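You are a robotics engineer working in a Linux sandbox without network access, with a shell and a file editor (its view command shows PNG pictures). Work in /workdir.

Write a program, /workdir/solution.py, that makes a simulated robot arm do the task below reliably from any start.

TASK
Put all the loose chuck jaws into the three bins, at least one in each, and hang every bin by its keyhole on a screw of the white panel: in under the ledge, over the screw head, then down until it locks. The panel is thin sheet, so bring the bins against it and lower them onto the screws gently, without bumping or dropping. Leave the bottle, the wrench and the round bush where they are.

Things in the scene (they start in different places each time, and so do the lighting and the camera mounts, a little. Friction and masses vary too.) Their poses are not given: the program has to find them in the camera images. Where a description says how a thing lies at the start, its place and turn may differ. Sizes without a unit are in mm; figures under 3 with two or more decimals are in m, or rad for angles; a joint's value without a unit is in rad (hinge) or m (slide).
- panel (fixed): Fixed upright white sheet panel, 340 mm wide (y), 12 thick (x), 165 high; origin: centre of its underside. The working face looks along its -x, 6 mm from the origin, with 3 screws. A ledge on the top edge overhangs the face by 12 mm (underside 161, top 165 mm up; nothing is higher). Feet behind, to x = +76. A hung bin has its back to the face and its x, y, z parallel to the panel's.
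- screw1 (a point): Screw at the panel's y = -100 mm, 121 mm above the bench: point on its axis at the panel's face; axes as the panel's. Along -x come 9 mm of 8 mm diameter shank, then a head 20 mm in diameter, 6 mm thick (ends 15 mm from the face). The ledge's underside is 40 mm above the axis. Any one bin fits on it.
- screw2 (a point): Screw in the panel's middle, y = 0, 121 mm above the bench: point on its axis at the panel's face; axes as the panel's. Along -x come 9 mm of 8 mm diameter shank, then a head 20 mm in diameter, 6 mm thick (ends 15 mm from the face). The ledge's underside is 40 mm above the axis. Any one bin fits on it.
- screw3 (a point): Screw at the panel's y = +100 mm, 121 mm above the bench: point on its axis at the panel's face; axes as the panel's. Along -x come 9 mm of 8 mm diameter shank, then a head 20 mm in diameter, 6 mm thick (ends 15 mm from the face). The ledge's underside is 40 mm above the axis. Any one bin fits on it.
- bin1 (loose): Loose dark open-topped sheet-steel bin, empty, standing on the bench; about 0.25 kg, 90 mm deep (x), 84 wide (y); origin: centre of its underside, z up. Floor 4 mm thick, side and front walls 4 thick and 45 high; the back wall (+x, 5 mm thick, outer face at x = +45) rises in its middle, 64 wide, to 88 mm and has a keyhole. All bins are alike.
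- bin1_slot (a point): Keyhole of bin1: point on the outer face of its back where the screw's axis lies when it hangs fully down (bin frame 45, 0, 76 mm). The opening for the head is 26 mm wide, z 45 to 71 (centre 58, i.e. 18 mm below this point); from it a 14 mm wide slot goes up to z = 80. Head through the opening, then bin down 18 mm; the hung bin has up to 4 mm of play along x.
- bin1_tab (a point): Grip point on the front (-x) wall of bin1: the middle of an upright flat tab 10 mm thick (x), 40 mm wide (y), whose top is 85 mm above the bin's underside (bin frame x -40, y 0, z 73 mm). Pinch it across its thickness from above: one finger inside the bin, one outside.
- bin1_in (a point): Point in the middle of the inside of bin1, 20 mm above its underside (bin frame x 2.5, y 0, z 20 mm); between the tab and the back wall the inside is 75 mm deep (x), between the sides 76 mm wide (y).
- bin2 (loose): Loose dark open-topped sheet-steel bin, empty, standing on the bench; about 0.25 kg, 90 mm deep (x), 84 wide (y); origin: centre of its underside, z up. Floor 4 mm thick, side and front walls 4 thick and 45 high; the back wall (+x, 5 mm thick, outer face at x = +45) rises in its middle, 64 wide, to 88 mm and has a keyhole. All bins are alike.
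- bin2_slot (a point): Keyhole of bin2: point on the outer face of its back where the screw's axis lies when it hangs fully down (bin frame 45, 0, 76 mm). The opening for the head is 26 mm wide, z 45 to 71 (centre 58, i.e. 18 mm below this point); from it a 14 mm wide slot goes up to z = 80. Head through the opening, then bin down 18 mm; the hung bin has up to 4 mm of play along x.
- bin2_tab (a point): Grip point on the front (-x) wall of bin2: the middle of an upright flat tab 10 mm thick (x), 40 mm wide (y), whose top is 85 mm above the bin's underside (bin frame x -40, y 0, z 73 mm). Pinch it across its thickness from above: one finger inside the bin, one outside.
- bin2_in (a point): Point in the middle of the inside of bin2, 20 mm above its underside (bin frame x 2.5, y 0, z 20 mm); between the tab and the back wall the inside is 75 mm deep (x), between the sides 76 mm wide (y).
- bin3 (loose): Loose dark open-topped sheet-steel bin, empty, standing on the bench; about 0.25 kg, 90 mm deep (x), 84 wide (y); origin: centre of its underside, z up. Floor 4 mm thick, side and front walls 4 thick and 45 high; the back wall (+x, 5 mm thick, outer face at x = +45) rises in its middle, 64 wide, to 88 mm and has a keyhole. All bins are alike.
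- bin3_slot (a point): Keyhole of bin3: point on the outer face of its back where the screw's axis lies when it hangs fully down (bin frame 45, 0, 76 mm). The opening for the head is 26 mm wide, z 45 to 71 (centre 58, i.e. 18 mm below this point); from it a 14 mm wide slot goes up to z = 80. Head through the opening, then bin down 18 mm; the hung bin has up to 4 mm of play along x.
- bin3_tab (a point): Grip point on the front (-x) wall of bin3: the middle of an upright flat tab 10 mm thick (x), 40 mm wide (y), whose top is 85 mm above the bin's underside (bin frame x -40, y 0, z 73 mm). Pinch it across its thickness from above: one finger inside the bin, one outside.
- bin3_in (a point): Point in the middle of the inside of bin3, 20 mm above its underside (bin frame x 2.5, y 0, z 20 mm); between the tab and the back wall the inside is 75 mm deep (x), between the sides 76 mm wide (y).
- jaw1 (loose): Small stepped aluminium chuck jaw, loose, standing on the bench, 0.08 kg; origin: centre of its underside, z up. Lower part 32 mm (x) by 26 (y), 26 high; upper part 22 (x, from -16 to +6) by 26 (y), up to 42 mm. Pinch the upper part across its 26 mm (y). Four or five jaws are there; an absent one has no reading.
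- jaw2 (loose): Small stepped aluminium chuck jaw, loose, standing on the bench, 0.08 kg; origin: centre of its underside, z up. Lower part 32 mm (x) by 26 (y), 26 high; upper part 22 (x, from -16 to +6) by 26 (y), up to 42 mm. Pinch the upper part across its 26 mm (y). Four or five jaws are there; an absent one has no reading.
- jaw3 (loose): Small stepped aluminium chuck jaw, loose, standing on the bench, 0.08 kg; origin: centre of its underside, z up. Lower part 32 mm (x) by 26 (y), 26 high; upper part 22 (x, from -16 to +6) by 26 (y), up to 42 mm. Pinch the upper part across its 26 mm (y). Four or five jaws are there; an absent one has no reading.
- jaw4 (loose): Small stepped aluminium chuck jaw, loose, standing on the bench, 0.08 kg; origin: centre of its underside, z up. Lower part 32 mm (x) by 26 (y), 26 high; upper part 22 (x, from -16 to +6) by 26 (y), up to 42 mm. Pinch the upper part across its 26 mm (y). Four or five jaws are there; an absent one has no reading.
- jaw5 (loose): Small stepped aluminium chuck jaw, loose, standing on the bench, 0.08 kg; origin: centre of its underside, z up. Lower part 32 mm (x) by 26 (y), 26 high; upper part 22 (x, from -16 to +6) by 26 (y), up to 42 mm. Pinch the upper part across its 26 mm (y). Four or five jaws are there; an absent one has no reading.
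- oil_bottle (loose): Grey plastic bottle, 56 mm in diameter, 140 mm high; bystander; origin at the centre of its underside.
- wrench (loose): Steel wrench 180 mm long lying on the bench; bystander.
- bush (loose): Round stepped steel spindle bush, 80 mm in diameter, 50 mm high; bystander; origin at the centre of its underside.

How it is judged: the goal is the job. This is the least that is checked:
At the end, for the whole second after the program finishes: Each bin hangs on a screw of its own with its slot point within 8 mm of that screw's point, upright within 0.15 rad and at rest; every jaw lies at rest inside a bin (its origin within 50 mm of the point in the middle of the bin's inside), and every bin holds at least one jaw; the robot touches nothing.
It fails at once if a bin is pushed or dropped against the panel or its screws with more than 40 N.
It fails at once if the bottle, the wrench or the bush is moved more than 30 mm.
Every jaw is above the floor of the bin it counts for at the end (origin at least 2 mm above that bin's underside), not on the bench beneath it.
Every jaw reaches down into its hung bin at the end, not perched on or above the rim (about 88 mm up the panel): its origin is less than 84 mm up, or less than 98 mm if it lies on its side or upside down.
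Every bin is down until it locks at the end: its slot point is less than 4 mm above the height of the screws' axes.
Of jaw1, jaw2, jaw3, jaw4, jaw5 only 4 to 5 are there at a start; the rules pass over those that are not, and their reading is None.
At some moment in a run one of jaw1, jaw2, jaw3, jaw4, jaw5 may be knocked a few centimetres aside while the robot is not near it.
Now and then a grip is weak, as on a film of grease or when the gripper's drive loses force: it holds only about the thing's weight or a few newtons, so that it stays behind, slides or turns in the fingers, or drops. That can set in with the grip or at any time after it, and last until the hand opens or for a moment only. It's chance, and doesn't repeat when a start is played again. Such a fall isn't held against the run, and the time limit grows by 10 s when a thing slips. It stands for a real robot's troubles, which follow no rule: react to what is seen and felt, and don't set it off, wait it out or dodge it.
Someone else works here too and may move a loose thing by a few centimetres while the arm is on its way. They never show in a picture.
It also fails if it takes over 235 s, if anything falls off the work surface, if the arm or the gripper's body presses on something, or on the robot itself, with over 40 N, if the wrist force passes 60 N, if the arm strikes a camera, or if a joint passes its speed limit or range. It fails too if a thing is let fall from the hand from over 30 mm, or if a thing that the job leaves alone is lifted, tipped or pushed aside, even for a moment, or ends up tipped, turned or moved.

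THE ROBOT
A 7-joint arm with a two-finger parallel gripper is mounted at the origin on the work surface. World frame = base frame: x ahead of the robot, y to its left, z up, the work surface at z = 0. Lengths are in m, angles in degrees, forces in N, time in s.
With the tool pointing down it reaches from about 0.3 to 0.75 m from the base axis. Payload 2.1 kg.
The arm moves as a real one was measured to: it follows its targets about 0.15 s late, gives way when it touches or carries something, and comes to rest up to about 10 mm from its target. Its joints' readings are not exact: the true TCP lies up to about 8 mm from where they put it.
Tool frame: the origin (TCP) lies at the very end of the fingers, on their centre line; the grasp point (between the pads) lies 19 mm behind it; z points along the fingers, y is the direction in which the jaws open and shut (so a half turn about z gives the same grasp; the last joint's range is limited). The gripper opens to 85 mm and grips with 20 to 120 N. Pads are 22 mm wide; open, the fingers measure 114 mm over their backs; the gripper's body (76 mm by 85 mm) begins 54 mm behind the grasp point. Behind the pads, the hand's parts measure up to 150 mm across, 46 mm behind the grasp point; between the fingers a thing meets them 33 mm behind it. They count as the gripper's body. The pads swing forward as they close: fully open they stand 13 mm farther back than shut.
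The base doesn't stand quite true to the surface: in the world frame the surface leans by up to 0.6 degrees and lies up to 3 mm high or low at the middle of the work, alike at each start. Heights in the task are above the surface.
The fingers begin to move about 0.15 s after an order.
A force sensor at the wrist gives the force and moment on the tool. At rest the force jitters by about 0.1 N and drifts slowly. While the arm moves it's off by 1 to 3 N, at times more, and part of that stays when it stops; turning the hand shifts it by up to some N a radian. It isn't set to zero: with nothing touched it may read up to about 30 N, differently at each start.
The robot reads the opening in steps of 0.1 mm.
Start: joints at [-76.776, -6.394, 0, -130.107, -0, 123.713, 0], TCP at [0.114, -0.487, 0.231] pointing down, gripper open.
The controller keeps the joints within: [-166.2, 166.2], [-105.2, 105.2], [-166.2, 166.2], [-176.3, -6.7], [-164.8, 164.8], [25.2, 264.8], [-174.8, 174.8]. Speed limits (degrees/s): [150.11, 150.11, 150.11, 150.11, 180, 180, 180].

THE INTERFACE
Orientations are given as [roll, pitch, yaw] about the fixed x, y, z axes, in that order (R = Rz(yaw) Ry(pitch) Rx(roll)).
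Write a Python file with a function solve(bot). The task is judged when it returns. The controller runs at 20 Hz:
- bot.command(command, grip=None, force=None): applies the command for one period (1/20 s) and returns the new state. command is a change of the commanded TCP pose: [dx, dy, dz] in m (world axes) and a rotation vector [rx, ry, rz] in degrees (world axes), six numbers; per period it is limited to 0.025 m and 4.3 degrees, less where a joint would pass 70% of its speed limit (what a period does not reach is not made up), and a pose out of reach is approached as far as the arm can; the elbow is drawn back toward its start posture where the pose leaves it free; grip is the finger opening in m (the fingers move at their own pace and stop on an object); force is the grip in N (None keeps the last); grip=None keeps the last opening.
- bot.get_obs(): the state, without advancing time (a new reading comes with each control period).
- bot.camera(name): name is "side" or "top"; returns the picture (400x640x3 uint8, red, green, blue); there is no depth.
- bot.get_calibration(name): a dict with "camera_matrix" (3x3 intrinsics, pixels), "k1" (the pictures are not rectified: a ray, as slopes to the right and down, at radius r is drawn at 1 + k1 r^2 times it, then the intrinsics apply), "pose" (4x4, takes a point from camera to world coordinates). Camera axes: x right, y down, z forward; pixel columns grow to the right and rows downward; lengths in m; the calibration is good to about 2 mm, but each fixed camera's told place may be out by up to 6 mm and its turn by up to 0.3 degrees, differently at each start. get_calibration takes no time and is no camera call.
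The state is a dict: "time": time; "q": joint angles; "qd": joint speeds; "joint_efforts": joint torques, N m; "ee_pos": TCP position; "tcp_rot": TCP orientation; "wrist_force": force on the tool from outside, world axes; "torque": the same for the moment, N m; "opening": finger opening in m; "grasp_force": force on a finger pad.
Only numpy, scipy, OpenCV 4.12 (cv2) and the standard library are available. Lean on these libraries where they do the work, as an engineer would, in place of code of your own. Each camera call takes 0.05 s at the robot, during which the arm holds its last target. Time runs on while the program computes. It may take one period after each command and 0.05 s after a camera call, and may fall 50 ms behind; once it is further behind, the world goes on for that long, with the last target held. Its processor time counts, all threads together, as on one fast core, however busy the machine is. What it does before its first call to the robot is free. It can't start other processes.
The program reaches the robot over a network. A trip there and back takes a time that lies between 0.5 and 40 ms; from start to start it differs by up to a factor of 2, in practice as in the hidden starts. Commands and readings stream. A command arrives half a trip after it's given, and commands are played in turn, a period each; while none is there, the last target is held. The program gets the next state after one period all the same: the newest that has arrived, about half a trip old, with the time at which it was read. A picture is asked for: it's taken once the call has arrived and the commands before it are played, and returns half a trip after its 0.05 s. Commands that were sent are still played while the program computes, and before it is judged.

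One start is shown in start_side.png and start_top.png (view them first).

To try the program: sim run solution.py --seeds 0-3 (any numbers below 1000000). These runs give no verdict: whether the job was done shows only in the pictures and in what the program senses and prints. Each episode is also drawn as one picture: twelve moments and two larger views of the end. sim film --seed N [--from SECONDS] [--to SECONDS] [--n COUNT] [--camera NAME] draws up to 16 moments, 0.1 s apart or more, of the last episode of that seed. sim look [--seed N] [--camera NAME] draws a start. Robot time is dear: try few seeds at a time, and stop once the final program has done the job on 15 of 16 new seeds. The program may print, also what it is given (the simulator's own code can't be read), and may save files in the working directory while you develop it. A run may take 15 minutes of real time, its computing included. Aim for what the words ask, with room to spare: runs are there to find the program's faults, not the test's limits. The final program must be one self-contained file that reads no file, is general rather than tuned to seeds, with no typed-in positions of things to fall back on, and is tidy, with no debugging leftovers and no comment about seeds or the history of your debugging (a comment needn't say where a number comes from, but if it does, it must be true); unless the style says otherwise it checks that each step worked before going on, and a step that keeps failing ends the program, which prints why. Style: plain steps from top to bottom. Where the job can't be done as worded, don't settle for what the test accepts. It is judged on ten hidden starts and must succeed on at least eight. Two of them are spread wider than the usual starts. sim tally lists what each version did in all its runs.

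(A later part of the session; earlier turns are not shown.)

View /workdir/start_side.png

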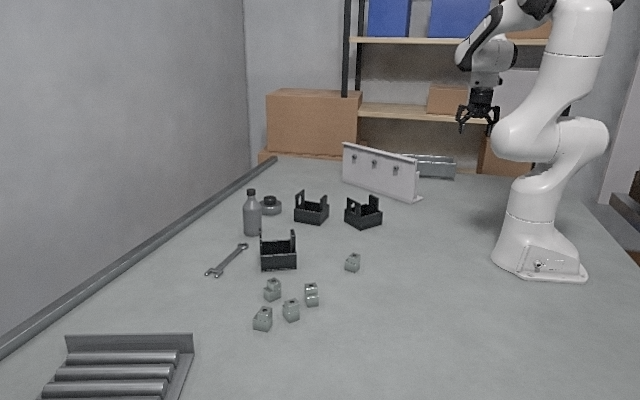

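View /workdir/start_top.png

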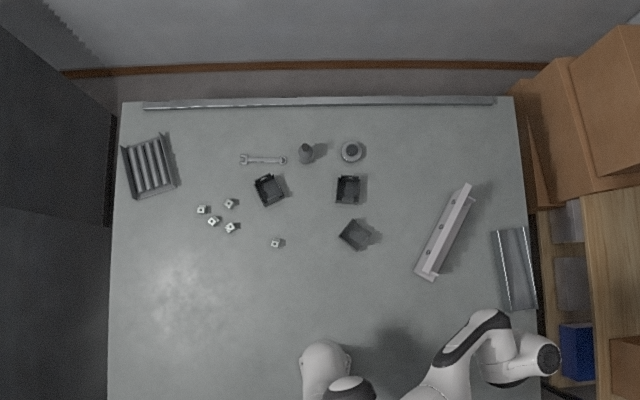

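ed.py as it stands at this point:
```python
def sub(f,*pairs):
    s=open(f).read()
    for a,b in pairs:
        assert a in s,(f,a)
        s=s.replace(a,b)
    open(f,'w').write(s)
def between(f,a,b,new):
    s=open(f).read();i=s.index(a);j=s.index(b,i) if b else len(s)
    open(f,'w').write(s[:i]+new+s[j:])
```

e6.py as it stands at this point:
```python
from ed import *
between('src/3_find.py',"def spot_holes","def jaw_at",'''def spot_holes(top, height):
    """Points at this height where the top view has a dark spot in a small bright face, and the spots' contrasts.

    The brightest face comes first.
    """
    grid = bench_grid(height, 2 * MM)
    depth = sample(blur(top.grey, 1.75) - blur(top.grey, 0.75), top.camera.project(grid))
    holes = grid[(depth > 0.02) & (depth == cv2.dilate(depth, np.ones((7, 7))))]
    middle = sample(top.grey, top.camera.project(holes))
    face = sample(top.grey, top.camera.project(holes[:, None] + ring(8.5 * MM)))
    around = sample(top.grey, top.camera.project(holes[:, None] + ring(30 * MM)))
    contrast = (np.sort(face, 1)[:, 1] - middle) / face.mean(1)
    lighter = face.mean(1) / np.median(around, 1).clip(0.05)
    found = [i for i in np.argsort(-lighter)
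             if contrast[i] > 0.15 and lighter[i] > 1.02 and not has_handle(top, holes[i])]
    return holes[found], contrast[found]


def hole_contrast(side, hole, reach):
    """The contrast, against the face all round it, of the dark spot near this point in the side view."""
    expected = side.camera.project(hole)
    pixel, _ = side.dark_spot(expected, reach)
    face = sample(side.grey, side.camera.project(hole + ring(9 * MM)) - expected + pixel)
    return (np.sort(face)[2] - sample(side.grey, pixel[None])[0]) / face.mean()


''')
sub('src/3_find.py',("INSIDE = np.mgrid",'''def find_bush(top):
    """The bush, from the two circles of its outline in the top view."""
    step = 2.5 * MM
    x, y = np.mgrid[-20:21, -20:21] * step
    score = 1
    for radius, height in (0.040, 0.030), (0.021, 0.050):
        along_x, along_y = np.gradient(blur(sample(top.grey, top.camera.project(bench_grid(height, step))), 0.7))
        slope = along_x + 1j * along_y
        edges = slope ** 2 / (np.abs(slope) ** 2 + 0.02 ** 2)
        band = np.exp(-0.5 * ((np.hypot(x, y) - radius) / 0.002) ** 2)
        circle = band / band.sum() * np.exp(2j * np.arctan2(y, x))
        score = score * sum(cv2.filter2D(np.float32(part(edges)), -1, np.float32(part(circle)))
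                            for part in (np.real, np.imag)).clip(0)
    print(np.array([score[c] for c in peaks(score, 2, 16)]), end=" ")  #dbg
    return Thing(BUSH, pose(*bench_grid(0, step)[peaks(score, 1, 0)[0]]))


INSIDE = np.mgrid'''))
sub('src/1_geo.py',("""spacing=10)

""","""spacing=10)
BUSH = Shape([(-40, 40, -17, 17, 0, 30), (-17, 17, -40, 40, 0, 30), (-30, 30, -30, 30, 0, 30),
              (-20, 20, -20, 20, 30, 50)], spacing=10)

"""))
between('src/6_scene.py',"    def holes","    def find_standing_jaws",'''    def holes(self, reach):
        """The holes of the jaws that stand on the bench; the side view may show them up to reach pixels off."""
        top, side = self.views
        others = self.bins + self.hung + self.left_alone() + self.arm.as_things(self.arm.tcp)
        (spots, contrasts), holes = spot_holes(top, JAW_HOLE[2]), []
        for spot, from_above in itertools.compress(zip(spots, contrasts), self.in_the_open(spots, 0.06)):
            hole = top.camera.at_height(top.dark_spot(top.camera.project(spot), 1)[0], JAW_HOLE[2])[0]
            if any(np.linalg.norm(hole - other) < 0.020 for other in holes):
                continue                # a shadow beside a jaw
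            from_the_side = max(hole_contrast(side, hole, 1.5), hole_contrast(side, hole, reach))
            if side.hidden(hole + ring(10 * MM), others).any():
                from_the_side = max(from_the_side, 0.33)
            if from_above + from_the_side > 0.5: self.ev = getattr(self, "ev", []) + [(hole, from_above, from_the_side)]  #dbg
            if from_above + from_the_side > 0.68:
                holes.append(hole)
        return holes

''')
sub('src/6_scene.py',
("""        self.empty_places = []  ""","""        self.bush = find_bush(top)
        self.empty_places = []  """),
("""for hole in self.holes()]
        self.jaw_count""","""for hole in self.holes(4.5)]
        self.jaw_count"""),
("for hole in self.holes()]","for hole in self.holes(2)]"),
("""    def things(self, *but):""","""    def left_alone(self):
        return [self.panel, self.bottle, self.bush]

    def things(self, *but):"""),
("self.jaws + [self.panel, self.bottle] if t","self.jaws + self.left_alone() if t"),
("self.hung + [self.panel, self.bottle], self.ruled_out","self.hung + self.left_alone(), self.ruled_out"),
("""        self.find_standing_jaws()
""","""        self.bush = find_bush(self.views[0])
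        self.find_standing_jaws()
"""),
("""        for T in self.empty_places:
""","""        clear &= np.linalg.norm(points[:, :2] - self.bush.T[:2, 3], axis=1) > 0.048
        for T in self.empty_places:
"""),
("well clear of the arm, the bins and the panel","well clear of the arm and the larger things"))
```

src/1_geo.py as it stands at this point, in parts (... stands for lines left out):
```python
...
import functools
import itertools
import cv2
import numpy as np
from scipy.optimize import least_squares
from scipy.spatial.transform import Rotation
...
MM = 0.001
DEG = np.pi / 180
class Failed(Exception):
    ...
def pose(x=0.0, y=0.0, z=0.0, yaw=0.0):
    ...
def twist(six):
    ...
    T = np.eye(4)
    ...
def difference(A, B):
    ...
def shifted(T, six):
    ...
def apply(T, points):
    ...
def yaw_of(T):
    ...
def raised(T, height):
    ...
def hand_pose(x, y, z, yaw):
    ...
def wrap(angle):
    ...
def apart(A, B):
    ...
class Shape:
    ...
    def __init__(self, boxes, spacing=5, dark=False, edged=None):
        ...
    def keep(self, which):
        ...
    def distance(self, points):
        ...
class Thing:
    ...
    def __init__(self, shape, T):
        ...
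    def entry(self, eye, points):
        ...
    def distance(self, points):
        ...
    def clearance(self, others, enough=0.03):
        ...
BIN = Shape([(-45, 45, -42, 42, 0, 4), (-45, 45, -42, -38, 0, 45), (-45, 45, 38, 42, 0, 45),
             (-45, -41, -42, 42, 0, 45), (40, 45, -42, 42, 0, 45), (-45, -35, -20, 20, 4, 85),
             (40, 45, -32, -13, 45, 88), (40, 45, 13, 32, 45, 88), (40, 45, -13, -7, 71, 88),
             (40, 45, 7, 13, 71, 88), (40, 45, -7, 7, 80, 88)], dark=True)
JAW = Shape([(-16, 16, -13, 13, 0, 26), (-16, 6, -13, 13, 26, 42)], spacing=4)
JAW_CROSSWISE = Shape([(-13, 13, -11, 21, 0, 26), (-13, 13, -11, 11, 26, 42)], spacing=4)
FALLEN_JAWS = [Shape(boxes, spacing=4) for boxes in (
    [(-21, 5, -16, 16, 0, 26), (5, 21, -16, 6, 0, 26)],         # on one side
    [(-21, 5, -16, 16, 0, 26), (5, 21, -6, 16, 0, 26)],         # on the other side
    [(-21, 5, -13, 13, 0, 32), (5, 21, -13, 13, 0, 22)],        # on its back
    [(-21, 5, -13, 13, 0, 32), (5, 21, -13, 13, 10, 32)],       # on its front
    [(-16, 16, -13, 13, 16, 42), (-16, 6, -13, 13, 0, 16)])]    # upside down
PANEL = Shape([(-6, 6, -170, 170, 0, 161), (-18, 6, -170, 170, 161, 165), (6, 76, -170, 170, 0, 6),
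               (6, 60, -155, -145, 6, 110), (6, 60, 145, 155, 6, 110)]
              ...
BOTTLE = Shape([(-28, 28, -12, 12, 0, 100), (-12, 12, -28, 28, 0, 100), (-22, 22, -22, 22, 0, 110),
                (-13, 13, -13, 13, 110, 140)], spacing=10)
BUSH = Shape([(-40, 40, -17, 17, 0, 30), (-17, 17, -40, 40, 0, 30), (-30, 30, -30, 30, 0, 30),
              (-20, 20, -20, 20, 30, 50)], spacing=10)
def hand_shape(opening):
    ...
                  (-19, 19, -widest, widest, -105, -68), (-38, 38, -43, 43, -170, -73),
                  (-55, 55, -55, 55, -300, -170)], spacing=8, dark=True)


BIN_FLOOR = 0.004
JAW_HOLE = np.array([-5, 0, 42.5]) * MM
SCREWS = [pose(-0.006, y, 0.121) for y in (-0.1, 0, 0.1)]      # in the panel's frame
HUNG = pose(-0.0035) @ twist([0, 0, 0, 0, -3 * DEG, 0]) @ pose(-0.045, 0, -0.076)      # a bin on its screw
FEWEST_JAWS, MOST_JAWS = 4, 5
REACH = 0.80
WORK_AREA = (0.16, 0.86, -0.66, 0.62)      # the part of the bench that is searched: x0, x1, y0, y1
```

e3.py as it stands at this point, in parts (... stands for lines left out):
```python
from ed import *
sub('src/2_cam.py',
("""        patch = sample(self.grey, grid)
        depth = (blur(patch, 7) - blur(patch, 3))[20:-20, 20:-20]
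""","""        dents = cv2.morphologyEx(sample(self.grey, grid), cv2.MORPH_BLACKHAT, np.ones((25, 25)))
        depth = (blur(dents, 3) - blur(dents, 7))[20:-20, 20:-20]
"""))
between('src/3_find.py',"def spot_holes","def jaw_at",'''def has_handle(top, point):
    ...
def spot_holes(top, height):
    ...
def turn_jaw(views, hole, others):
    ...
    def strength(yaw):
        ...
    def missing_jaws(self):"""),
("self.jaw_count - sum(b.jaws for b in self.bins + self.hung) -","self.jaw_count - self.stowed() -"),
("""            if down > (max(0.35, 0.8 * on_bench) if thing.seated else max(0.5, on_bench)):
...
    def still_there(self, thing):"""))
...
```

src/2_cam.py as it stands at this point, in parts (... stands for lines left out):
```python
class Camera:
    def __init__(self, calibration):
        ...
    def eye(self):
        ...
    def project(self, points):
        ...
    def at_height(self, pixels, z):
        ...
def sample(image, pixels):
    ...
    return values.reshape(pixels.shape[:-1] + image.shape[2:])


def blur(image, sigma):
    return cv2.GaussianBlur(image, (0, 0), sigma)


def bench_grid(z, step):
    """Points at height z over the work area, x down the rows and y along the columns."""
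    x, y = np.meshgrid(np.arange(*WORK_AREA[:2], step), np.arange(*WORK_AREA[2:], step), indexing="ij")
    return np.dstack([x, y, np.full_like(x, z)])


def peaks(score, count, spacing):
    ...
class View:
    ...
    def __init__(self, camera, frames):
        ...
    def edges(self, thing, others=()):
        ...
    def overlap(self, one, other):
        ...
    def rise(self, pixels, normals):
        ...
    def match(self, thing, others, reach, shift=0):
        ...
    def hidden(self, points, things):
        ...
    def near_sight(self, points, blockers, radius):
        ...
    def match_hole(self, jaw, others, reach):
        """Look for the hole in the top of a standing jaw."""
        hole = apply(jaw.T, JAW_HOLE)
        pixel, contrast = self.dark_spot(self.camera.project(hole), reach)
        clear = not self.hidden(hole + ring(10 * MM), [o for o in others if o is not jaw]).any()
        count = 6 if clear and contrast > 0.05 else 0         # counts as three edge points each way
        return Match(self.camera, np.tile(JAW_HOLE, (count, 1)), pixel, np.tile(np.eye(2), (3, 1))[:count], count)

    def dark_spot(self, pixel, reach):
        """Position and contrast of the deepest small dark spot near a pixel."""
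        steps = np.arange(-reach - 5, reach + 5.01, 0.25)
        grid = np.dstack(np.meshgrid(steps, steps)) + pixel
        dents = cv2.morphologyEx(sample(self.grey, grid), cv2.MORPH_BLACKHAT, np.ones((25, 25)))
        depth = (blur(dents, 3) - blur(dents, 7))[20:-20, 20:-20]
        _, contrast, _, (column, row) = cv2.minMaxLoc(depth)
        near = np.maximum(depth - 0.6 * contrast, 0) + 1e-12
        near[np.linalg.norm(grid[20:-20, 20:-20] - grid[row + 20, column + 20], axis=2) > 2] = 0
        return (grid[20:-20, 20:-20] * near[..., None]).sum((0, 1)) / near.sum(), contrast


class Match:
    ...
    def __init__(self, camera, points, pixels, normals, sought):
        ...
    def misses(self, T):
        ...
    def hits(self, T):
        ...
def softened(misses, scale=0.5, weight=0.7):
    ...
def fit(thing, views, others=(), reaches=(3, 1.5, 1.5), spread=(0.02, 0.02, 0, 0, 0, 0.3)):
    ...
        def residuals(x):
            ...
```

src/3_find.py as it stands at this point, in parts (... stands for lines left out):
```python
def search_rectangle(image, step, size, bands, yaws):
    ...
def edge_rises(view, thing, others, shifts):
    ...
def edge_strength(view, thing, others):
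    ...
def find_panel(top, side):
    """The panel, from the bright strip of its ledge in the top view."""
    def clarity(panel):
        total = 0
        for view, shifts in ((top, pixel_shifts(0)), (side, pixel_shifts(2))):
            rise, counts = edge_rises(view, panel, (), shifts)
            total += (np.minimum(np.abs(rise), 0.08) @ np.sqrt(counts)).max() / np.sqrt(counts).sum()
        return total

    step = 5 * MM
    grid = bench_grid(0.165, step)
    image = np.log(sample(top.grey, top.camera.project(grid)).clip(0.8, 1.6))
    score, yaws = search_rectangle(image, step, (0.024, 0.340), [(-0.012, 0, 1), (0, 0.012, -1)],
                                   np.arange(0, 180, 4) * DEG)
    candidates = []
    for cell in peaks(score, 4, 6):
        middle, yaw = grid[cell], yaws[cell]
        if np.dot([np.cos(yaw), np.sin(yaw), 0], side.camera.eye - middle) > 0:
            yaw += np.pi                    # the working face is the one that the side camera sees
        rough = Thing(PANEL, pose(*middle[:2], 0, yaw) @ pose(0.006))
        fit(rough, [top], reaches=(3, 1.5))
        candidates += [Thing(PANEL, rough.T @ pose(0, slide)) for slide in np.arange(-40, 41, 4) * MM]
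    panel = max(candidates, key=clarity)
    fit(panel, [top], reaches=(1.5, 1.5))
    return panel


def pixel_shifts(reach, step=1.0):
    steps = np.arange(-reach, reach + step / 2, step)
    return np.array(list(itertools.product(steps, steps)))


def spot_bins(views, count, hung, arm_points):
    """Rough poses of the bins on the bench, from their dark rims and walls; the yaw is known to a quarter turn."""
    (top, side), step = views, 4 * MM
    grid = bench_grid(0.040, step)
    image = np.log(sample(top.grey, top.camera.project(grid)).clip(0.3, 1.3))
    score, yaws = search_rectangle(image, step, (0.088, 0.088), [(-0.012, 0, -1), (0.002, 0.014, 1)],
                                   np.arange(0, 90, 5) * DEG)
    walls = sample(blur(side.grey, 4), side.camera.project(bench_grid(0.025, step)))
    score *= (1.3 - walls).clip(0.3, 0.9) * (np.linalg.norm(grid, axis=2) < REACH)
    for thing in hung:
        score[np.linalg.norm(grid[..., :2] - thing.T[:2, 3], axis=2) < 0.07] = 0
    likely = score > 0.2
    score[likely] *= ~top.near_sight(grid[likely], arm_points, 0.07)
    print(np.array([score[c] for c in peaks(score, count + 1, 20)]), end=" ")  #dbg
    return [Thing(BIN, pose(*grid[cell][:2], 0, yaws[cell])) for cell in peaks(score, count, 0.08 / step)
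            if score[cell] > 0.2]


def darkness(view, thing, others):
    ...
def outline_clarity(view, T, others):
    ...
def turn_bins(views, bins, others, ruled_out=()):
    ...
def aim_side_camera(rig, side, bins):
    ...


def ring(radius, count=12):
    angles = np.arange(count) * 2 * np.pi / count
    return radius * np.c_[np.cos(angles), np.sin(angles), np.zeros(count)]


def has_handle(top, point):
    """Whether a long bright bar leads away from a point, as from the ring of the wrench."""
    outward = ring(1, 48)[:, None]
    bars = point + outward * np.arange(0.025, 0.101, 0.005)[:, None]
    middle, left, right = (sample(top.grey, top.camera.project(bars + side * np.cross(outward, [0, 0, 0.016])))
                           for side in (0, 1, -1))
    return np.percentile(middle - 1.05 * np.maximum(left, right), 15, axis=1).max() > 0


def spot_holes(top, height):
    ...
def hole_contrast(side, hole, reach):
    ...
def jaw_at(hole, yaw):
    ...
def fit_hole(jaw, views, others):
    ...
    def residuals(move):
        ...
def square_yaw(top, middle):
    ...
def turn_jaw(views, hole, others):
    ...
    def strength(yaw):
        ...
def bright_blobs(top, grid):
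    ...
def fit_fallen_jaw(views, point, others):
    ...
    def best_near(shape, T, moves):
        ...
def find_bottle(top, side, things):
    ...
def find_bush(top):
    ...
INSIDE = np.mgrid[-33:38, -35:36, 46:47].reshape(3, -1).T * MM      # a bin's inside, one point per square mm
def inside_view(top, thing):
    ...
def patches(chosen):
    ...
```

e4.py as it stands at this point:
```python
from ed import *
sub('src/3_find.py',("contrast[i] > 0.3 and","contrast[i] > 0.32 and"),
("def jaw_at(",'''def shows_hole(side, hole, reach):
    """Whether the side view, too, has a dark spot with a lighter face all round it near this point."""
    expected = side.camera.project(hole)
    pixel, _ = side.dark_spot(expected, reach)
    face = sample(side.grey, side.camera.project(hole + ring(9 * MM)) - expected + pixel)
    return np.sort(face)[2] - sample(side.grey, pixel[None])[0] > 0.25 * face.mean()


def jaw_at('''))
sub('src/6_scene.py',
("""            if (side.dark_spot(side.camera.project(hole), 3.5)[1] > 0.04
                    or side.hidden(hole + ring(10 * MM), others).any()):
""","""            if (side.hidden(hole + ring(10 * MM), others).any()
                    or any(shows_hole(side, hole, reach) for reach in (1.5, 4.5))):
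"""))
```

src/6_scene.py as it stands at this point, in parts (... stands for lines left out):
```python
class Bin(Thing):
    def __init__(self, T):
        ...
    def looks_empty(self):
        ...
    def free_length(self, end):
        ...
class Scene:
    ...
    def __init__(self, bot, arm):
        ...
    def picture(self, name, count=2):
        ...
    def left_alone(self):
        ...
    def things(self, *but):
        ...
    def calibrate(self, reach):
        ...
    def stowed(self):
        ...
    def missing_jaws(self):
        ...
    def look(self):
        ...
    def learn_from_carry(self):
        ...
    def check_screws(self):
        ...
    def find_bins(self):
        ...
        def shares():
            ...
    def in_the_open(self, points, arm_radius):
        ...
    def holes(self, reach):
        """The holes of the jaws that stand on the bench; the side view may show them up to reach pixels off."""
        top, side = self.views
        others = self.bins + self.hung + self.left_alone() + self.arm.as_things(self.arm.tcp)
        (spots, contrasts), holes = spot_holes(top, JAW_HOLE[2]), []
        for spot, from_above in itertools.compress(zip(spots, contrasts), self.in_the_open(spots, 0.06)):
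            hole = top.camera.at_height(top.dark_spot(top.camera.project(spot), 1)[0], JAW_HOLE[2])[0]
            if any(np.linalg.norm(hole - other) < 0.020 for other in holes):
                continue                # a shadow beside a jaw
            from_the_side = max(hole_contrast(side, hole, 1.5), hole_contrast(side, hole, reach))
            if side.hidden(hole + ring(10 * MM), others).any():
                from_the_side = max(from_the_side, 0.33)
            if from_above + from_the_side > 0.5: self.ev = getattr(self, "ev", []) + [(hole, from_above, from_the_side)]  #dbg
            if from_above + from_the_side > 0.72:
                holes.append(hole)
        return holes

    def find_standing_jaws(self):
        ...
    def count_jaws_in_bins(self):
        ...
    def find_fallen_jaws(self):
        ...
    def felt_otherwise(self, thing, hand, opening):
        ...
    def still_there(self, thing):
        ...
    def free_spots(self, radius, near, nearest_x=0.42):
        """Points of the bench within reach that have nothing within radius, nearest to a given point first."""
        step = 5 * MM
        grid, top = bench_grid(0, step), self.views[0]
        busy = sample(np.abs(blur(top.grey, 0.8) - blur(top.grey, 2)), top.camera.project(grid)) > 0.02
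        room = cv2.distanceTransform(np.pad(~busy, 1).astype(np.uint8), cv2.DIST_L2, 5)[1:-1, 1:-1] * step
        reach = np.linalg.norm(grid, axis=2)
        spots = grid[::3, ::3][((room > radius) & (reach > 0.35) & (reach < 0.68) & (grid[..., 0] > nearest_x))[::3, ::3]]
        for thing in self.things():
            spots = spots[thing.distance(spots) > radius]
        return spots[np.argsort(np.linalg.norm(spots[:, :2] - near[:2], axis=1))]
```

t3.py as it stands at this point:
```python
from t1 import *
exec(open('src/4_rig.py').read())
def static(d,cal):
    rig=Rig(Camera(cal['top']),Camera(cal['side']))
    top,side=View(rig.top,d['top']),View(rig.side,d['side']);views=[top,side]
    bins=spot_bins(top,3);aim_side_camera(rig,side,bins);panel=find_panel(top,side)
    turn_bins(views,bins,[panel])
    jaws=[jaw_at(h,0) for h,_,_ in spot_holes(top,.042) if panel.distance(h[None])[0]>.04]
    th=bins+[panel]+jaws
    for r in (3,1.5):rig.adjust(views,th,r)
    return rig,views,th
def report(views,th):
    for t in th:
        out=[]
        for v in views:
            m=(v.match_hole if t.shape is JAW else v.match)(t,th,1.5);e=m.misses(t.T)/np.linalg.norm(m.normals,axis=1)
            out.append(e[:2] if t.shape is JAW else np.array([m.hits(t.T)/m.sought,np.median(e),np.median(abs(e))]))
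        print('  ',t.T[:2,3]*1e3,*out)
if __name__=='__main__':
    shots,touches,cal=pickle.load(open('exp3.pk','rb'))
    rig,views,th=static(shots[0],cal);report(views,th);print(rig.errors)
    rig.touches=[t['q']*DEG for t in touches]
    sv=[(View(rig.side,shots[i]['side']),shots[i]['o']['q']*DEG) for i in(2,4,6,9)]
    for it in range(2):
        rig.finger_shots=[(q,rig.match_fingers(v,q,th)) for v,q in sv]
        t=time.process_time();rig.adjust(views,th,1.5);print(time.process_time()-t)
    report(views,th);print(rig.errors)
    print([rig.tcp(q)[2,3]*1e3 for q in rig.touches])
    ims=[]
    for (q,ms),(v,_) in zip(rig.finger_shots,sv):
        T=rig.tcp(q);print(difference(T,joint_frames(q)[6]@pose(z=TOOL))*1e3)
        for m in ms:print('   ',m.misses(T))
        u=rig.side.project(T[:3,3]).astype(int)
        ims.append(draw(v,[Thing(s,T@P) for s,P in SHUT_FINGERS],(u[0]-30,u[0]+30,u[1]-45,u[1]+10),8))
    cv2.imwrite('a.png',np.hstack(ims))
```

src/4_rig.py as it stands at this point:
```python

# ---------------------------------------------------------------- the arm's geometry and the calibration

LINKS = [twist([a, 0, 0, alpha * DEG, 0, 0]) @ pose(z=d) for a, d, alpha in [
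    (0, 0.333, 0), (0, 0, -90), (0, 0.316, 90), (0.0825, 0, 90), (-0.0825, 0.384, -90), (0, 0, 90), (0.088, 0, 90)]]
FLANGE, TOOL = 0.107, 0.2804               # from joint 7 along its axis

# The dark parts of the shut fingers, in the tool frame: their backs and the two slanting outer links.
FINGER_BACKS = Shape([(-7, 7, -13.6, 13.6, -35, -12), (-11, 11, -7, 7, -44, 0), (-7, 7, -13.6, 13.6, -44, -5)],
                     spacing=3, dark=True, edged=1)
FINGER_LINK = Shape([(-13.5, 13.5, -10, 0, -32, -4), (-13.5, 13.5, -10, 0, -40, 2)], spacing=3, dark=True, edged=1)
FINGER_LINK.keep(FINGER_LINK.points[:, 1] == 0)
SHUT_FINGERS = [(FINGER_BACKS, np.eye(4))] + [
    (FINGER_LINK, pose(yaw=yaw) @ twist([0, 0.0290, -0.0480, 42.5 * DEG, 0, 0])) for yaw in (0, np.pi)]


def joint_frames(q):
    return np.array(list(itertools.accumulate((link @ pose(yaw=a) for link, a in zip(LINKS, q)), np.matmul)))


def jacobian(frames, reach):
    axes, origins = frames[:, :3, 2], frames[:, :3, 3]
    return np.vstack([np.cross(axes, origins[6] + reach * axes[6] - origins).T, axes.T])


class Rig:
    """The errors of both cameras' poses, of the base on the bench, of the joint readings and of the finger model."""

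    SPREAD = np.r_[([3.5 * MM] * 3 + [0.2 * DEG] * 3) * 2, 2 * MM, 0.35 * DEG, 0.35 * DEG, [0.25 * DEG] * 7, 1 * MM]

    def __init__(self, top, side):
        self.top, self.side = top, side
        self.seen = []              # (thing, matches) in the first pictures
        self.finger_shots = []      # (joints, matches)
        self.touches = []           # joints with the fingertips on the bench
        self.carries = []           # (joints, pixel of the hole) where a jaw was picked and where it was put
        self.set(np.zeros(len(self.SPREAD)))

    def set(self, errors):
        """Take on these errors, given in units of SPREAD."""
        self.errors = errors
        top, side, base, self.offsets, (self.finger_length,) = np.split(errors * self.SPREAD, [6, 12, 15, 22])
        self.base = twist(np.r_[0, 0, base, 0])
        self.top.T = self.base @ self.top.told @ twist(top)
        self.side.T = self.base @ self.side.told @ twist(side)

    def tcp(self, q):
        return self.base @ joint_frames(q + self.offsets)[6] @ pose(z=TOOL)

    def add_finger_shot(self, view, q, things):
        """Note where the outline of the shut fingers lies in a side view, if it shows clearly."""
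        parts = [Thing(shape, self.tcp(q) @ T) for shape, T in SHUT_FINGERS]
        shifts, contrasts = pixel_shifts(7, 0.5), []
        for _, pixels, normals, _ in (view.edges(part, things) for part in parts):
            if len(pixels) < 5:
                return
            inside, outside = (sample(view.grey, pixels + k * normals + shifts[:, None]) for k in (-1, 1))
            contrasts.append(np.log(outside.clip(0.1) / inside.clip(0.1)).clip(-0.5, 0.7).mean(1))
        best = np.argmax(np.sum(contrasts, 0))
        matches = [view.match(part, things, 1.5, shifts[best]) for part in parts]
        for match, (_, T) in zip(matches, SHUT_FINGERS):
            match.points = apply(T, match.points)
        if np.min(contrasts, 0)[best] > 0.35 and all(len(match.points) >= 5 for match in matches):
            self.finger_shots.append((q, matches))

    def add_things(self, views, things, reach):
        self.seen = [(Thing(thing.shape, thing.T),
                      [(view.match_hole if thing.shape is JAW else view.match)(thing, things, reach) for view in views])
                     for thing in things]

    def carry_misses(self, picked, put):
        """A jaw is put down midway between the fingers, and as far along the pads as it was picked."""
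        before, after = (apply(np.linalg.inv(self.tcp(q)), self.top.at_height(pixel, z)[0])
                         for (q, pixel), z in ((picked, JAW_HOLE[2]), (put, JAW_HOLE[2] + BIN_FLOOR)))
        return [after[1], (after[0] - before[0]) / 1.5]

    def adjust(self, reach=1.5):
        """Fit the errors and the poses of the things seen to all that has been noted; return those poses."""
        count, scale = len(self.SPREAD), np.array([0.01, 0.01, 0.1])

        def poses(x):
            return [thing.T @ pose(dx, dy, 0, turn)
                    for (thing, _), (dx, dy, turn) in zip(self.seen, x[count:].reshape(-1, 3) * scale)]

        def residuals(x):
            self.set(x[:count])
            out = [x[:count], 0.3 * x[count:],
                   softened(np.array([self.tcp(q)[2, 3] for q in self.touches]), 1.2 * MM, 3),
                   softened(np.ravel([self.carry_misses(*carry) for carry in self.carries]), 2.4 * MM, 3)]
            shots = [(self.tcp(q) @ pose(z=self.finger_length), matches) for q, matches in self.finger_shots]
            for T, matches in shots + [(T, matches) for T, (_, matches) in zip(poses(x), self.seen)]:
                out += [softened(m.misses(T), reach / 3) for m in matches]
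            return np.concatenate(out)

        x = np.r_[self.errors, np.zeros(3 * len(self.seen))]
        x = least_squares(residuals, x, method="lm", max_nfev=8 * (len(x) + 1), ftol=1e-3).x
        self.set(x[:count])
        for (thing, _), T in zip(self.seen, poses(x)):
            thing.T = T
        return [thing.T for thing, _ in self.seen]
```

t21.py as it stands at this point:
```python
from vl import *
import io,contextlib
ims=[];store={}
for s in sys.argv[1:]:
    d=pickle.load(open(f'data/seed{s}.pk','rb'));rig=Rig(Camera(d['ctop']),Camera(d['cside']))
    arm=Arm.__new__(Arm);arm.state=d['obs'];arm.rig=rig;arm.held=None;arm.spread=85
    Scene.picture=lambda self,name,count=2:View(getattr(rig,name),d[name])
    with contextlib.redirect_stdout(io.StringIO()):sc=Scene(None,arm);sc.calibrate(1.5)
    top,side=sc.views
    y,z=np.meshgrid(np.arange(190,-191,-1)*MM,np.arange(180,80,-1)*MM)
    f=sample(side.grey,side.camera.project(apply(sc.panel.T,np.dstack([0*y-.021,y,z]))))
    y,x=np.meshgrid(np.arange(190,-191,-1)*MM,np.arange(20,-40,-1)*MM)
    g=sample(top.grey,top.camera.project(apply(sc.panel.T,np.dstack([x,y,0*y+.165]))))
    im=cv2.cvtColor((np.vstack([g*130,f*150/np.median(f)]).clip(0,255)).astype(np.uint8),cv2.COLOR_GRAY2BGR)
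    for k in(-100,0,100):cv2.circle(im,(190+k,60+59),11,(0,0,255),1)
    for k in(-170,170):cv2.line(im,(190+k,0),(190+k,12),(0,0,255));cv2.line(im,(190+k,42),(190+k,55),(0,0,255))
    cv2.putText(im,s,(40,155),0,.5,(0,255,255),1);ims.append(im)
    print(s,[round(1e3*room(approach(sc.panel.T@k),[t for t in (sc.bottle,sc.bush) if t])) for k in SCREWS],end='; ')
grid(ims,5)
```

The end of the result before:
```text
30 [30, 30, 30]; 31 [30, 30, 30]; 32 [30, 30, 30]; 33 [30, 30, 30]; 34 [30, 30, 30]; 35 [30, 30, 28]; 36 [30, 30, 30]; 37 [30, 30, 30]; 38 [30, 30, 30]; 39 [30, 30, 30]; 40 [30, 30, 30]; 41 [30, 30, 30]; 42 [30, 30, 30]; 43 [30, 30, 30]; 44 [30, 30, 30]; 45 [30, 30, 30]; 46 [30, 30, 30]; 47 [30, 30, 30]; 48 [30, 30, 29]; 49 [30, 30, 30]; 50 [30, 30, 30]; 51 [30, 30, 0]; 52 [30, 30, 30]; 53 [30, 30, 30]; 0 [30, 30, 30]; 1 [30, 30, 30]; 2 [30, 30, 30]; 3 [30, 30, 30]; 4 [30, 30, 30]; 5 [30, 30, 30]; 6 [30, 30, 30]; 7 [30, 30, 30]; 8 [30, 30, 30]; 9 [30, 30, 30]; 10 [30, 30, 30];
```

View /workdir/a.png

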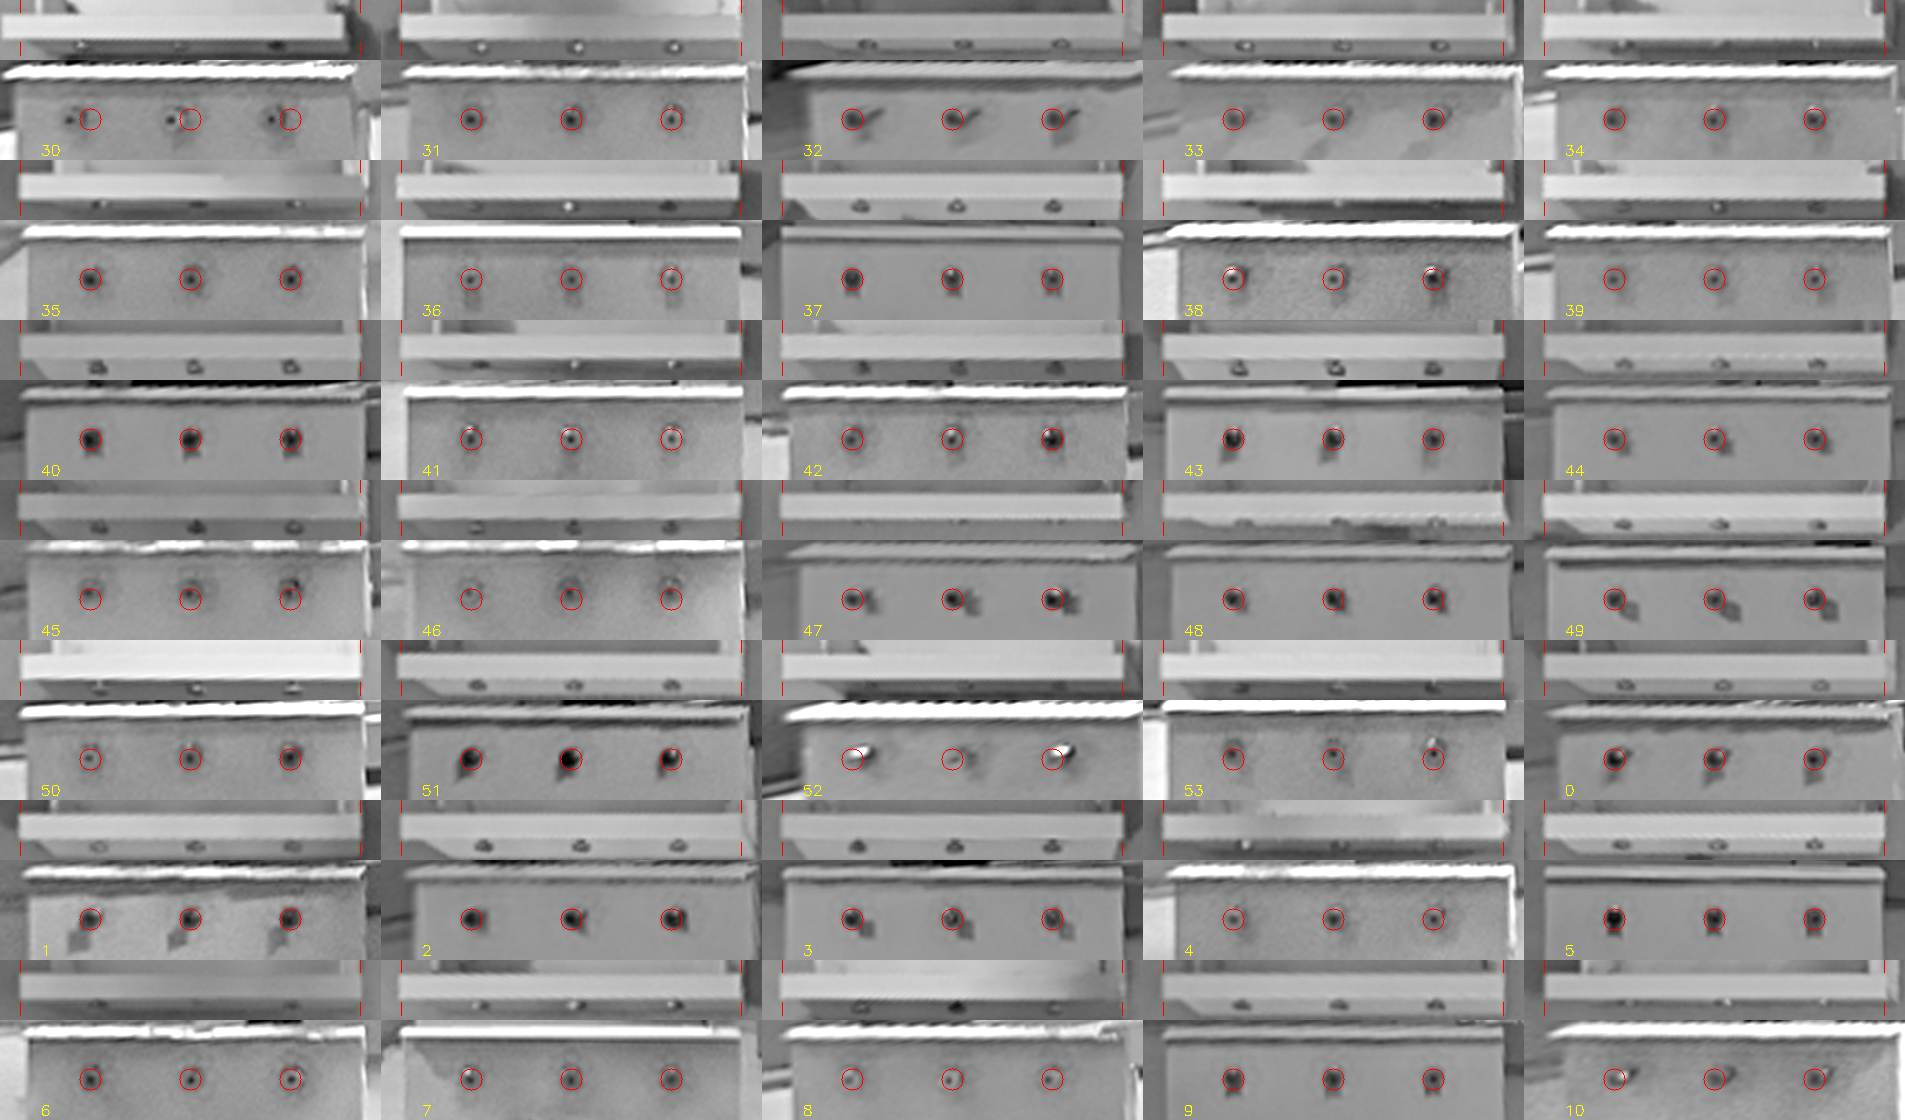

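```bash
cd /workdir; export OMP_NUM_THREADS=1; cat > e8.py <<'E'
from ed import *
sub('src/1_geo.py',("HUNG = pose","SOCKETS = np.array([apply(screw, [-0.015, 0, 0]) for screw in SCREWS])      # the dark middles of their heads\nHUNG = pose"))
sub('src/2_cam.py',
("""    def dark_spot(self, pixel, reach):""",'''    @functools.cached_property
    def specks(self):
        """How much darker each pixel is than those close around it."""
        image = np.log(self.grey.clip(0.1))
        return blur(image, 1.8) - blur(image, 0.7)

    def socket_shift(self, panel, reach, step=0.25):
        """By how many pixels the screws' sockets lie off where the panel's pose puts them, and how dark they are."""
        shifts = pixel_shifts(reach, step)
        pixels = self.camera.project(apply(panel.T, SOCKETS))
        score = sample(self.specks, pixels + shifts[:, None]).clip(0, 0.3).mean(1)
        return shifts[np.argmax(score)], score.max()

    def match_panel(self, panel, others, reach):
        """In the side view: look for the screws' sockets, and from there for the panel's edges."""
        shift, _ = self.socket_shift(panel, reach + 1)
        points = np.repeat(SOCKETS, 6, axis=0)              # each counts as three edge points each way
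        pixels = self.camera.project(apply(panel.T, points)) + shift
        return [Match(self.camera, points, pixels, np.tile(np.eye(2), (9, 1)), 18), self.match(panel, others, 1.0, shift)]

    def dark_spot(self, pixel, reach):'''),
("def bench_grid(",'''def pixel_shifts(reach, step=1.0):
    steps = np.arange(-reach, reach + step / 2, step)
    return np.array(list(itertools.product(steps, steps)))


def ring(radius, count=12):
    angles = np.arange(count) * 2 * np.pi / count
    return radius * np.c_[np.cos(angles), np.sin(angles), np.zeros(count)]


def bench_grid('''))
between('src/3_find.py',"def pixel_shifts","def spot_bins","")
between('src/3_find.py',"def ring(","def has_handle","")
between('src/3_find.py','    """The panel, from the bright',"    step = 5 * MM",'''    """The panel, from the bright strip of its ledge in the top view and its screws in the side view."""
    ends = np.array([[[x, y, 0.165] for x in (-0.014, -0.006, 0.002)] for y in (-0.166, 0.166, -0.174, 0.174)])

    def clarity(panel):
        level = np.log(sample(top.grey, top.camera.project(apply(panel.T, ends))).mean(1).clip(0.1))
        return (level[:2] - level[2:]).clip(-0.3, 0.3).sum() + 2 * side.socket_shift(panel, 3, 1)[1]

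''')
sub('src/3_find.py',("np.arange(-40, 41, 4) * MM]\n    panel = max(candidates, key=clarity)\n","np.arange(-40, 41, 2) * MM]\n    panel = max(candidates, key=clarity)\n    print('panel', np.array(sorted([clarity(c) for c in candidates if apart(c.T, panel.T) > 0.008])[-1:] + [clarity(panel)]), np.round(side.socket_shift(panel, 4)[1], 2), side.socket_shift(panel, 4)[0])  #dbg\n"))
between('src/4_rig.py',"    def add_things","    def carry_misses",'''    def add_things(self, views, things, reach):
        """Note where the things show in the top and the side view."""
        def matches(thing):
            if thing.shape is PANEL:
                return [views[0].match(thing, things, 1.5)] + views[1].match_panel(thing, things, reach)
            return [(view.match_hole if thing.shape is JAW else view.match)(thing, things, reach) for view in views]

        self.seen = [(Thing(thing.shape, thing.T), matches(thing)) for thing in things]

''')
sub('src/6_scene.py',("""            from_the_side = max(""","""            from_the_side = max("""),
("""            if any(np.linalg.norm(hole - other) < 0.020 for other in holes):
""","""            if any(np.linalg.norm(hole - other) < (0.020 if from_above > 0.4 else 0.040) for other in holes):
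"""))
E
python e8.py; python - <<'E'
s=open('t21.py').read()
s=s.replace("with contextlib.redirect_stdout(io.StringIO()):sc=Scene(None,arm);sc.calibrate(1.5)","o=io.StringIO()\n    with contextlib.redirect_stdout(o):sc=Scene(None,arm);sc.calibrate(1.5)")
s=s[:s.index("    print(s,[round")]+"    print(s,len(sc.jaws),o.getvalue()[o.getvalue().index('panel'):].strip(),side.socket_shift(sc.panel,2),rig.errors[6:12].round(1))\ngrid(ims,5)\n"
open('t21.py','w').write(s)
E
python t21.py $(seq 30 53) $(seq 0 10)
```

View /workdir/a.png

```text
30 4 panel [0.74 1.17] 0.3 [ 0.75 -0.75] (array([-0.25,  0.  ]), np.float32(0.3)) [ 0.6  0.3 -0.4 -0.7  0.2  0.3]
31 5 panel [0.49 1.19] 0.3 [-2.25 -0.5 ] (array([0.25, 0.  ]), np.float32(0.3)) [-0.9 -0.1 -0.5 -0.4 -0.3  0.4]
32 5 panel [0.89 1.05] 0.3 [-0.5   0.25] (array([ 0. , -0.5]), np.float32(0.3)) [-0.   0.1 -1.   0.  -0.   0.1]
33 5 panel [0.86 1.1 ] 0.28 [-0.75 -0.5 ] (array([0.  , 0.25]), np.float32(0.28312215)) [-0.2 -0.5 -0.8  0.7 -0.1  0.4]
34 4 panel [0.91 1.2 ] 0.3 [-1. -1.] (array([0.  , 0.25]), np.float32(0.3)) [-0.1  0.1 -0.2 -0.  -1.  -0.4]
35 4 panel [0.91 0.98] 0.3 [-1.75 -0.75] (array([ 0.  , -0.25]), np.float32(0.3)) [-0.1 -0.5 -0.5  0.4 -0.2  0.4]
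36 4 panel [0.5 1.1] 0.27 [ 3.  -0.5] (array([0.  , 0.25]), np.float32(0.2666308)) [ 0.1  0.2 -0.4 -0.2  0.2  0.3]
37 5 panel [0.57 1.2 ] 0.3 [-0.75 -0.25] (array([-0.25, -0.25]), np.float32(0.3)) [-0.1  0.3 -0.1 -0.2  0.2  0.4]
38 5 panel [0.85 1.16] 0.29 [ 0.25 -0.75] (array([-0.25,  0.  ]), np.float32(0.2913809)) [-0.7  0.1 -0.3  0.3 -0.5 -0.6]
39 5 panel [0.74 1.08] 0.26 [ 1.  -0.5] (array([0., 0.]), np.float32(0.26516327)) [ 0.2 -0.  -0.3 -0.4 -0.3  0.3]
40 5 panel [0.6 1.2] 0.3 [ 0.  -1.5] (array([-0.75, -0.75]), np.float32(0.3)) [ 0.5  0.3  0.1 -0.6 -0.1 -0.6]
41 4 panel [0.53 1.17] 0.3 [1.  0.5] (array([0., 0.]), np.float32(0.29535893)) [ 0.   0.6 -0.6 -1.1 -0.1  0.2]
42 5 panel [0.58 1.19] 0.3 [ 1.   -0.75] (array([-0.5,  0. ]), np.float32(0.3)) [ 0.1 -0.  -0.1 -0.1 -0.3  0.1]
43 5 panel [0.68 1.2 ] 0.3 [-1.75 -0.5 ] (array([-1.,  0.]), np.float32(0.3)) [ 0.3 -0.  -0.7 -0.1 -1.1  0.1]
44 5 panel [0.68 1.2 ] 0.3 [-2.5 -1. ] (array([-0.5,  0. ]), np.float32(0.3)) [-0.2 -0.1 -0.4 -0.5 -0.3  0. ]
45 4 panel [0.74 1.09] 0.3 [-0.25 -1.5 ] (array([0., 0.]), np.float32(0.3)) [-0.1 -0.1  0.5  0.2 -0.1  0.4]
46 4 panel [0.6  1.08] 0.25 [ 1.   -1.25] (array([-0.25,  0.  ]), np.float32(0.24979727)) [ 0.2 -0.   0.1 -0.1  0.3  0.4]
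47 4 panel [0.72 1.2 ] 0.3 [ 0.5 -0.5] (array([-0.75, -0.5 ]), np.float32(0.3)) [-0.9 -0.4 -0.9  0.7 -0.7 -0.1]
48 4 panel [0.57 1.2 ] 0.3 [-0.25 -2.5 ] (array([-0.75, -0.5 ]), np.float32(0.3)) [-0.2  0.1  0.1 -0.   0.2  0.5]
49 4 panel [0.61 1.2 ] 0.3 [0.25 0.  ] (array([-0.75,  0.  ]), np.float32(0.3)) [-0.2 -0.3 -0.5  0.5  0.1 -0.1]
50 4 panel [0.99 1.15] 0.27 [-1. -1.] (array([-0.25,  0.25]), np.float32(0.2736752)) [ 0.7 -0.6 -0.3  0.4 -0.2  0.4]
51 5 panel [0.61 1.2 ] 0.3 [-2.5 -0.5] (array([-0.25, -0.5 ]), np.float32(0.3)) [-0.5  0.4 -0.3 -0.3 -0.1  0.1]
52 4 panel [0.72 1.09] 0.25 [2.5 0. ] (array([ 0.75, -0.25]), np.float32(0.25498706)) [-0.   0.2  0.5 -0.8 -0.8 -0.8]
53 4 panel [0.7 1.2] 0.3 [-0.75 -1.75] (array([-0.5 ,  0.25]), np.float32(0.3)) [ 0.1  0.2 -0.1 -0.6 -0.8 -0.1]
0 4 panel [0.9  1.02] 0.3 [-1.75 -1.75] (array([-0.75, -0.5 ]), np.float32(0.3)) [-0.3 -0.4 -0.8  0.8 -0.   0.9]
1 5 panel [0.98 1.2 ] 0.3 [-3.25 -0.75] (array([-0.75, -0.25]), np.float32(0.3)) [-0.6 -0.1 -0.8 -0.1  1.4  0.8]
2 4 panel [0.9  1.05] 0.3 [-0.5  -1.75] (array([-0.5, -0.5]), np.float32(0.3)) [-0.2 -0.7 -0.6  0.3  0.3 -0.5]
3 5 panel [0.55 1.2 ] 0.3 [0.25 0.  ] (array([-0.25,  0.5 ]), np.float32(0.3)) [ 0.   0.5  0.4 -0.4 -0.4  0.1]
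4 4 panel [0.77 1.17] 0.29 [ 0.   -0.25] (array([-0.25,  0.  ]), np.float32(0.28743348)) [ 0.1 -0.4 -1.   0.8  1.1  0.6]
5 4 panel [0.7 1.2] 0.3 [-1.25 -0.5 ] (array([-0.5, -0.5]), np.float32(0.3)) [-0.1 -0.  -0.5  0.3  0.5  0.3]
6 4 panel [0.54 1.2 ] 0.3 [-0.5  0. ] (array([-0.25,  0.  ]), np.float32(0.3)) [ 0.1  0.2  0.1 -0.2 -0.4 -0.4]
7 5 panel [0.57 1.2 ] 0.3 [3. 0.] (array([-0.25,  0.  ]), np.float32(0.3)) [ 0.2 -0.   0.  -0.1  0.4  0.1]
8 5 panel [0.47 0.69] 0.18 [-2.25 -0.25] (array([-0.25,  0.25]), np.float32(0.18358152)) [-0.3  0.3 -0.1 -0.4 -0.4  0.2]
9 5 panel [0.73 1.2 ] 0.3 [-3.  -1.5] (array([-0.75, -0.5 ]), np.float32(0.3)) [-0.3 -1.2 -0.7  1.2  0.6  0.1]
10 4 panel [0.72 0.89] 0.21 [-0.25 -0.25] (array([0.  , 0.25]), np.float32(0.22078247)) [-0.1 -0.1  0.1  0.6  0.5  0.3]
```

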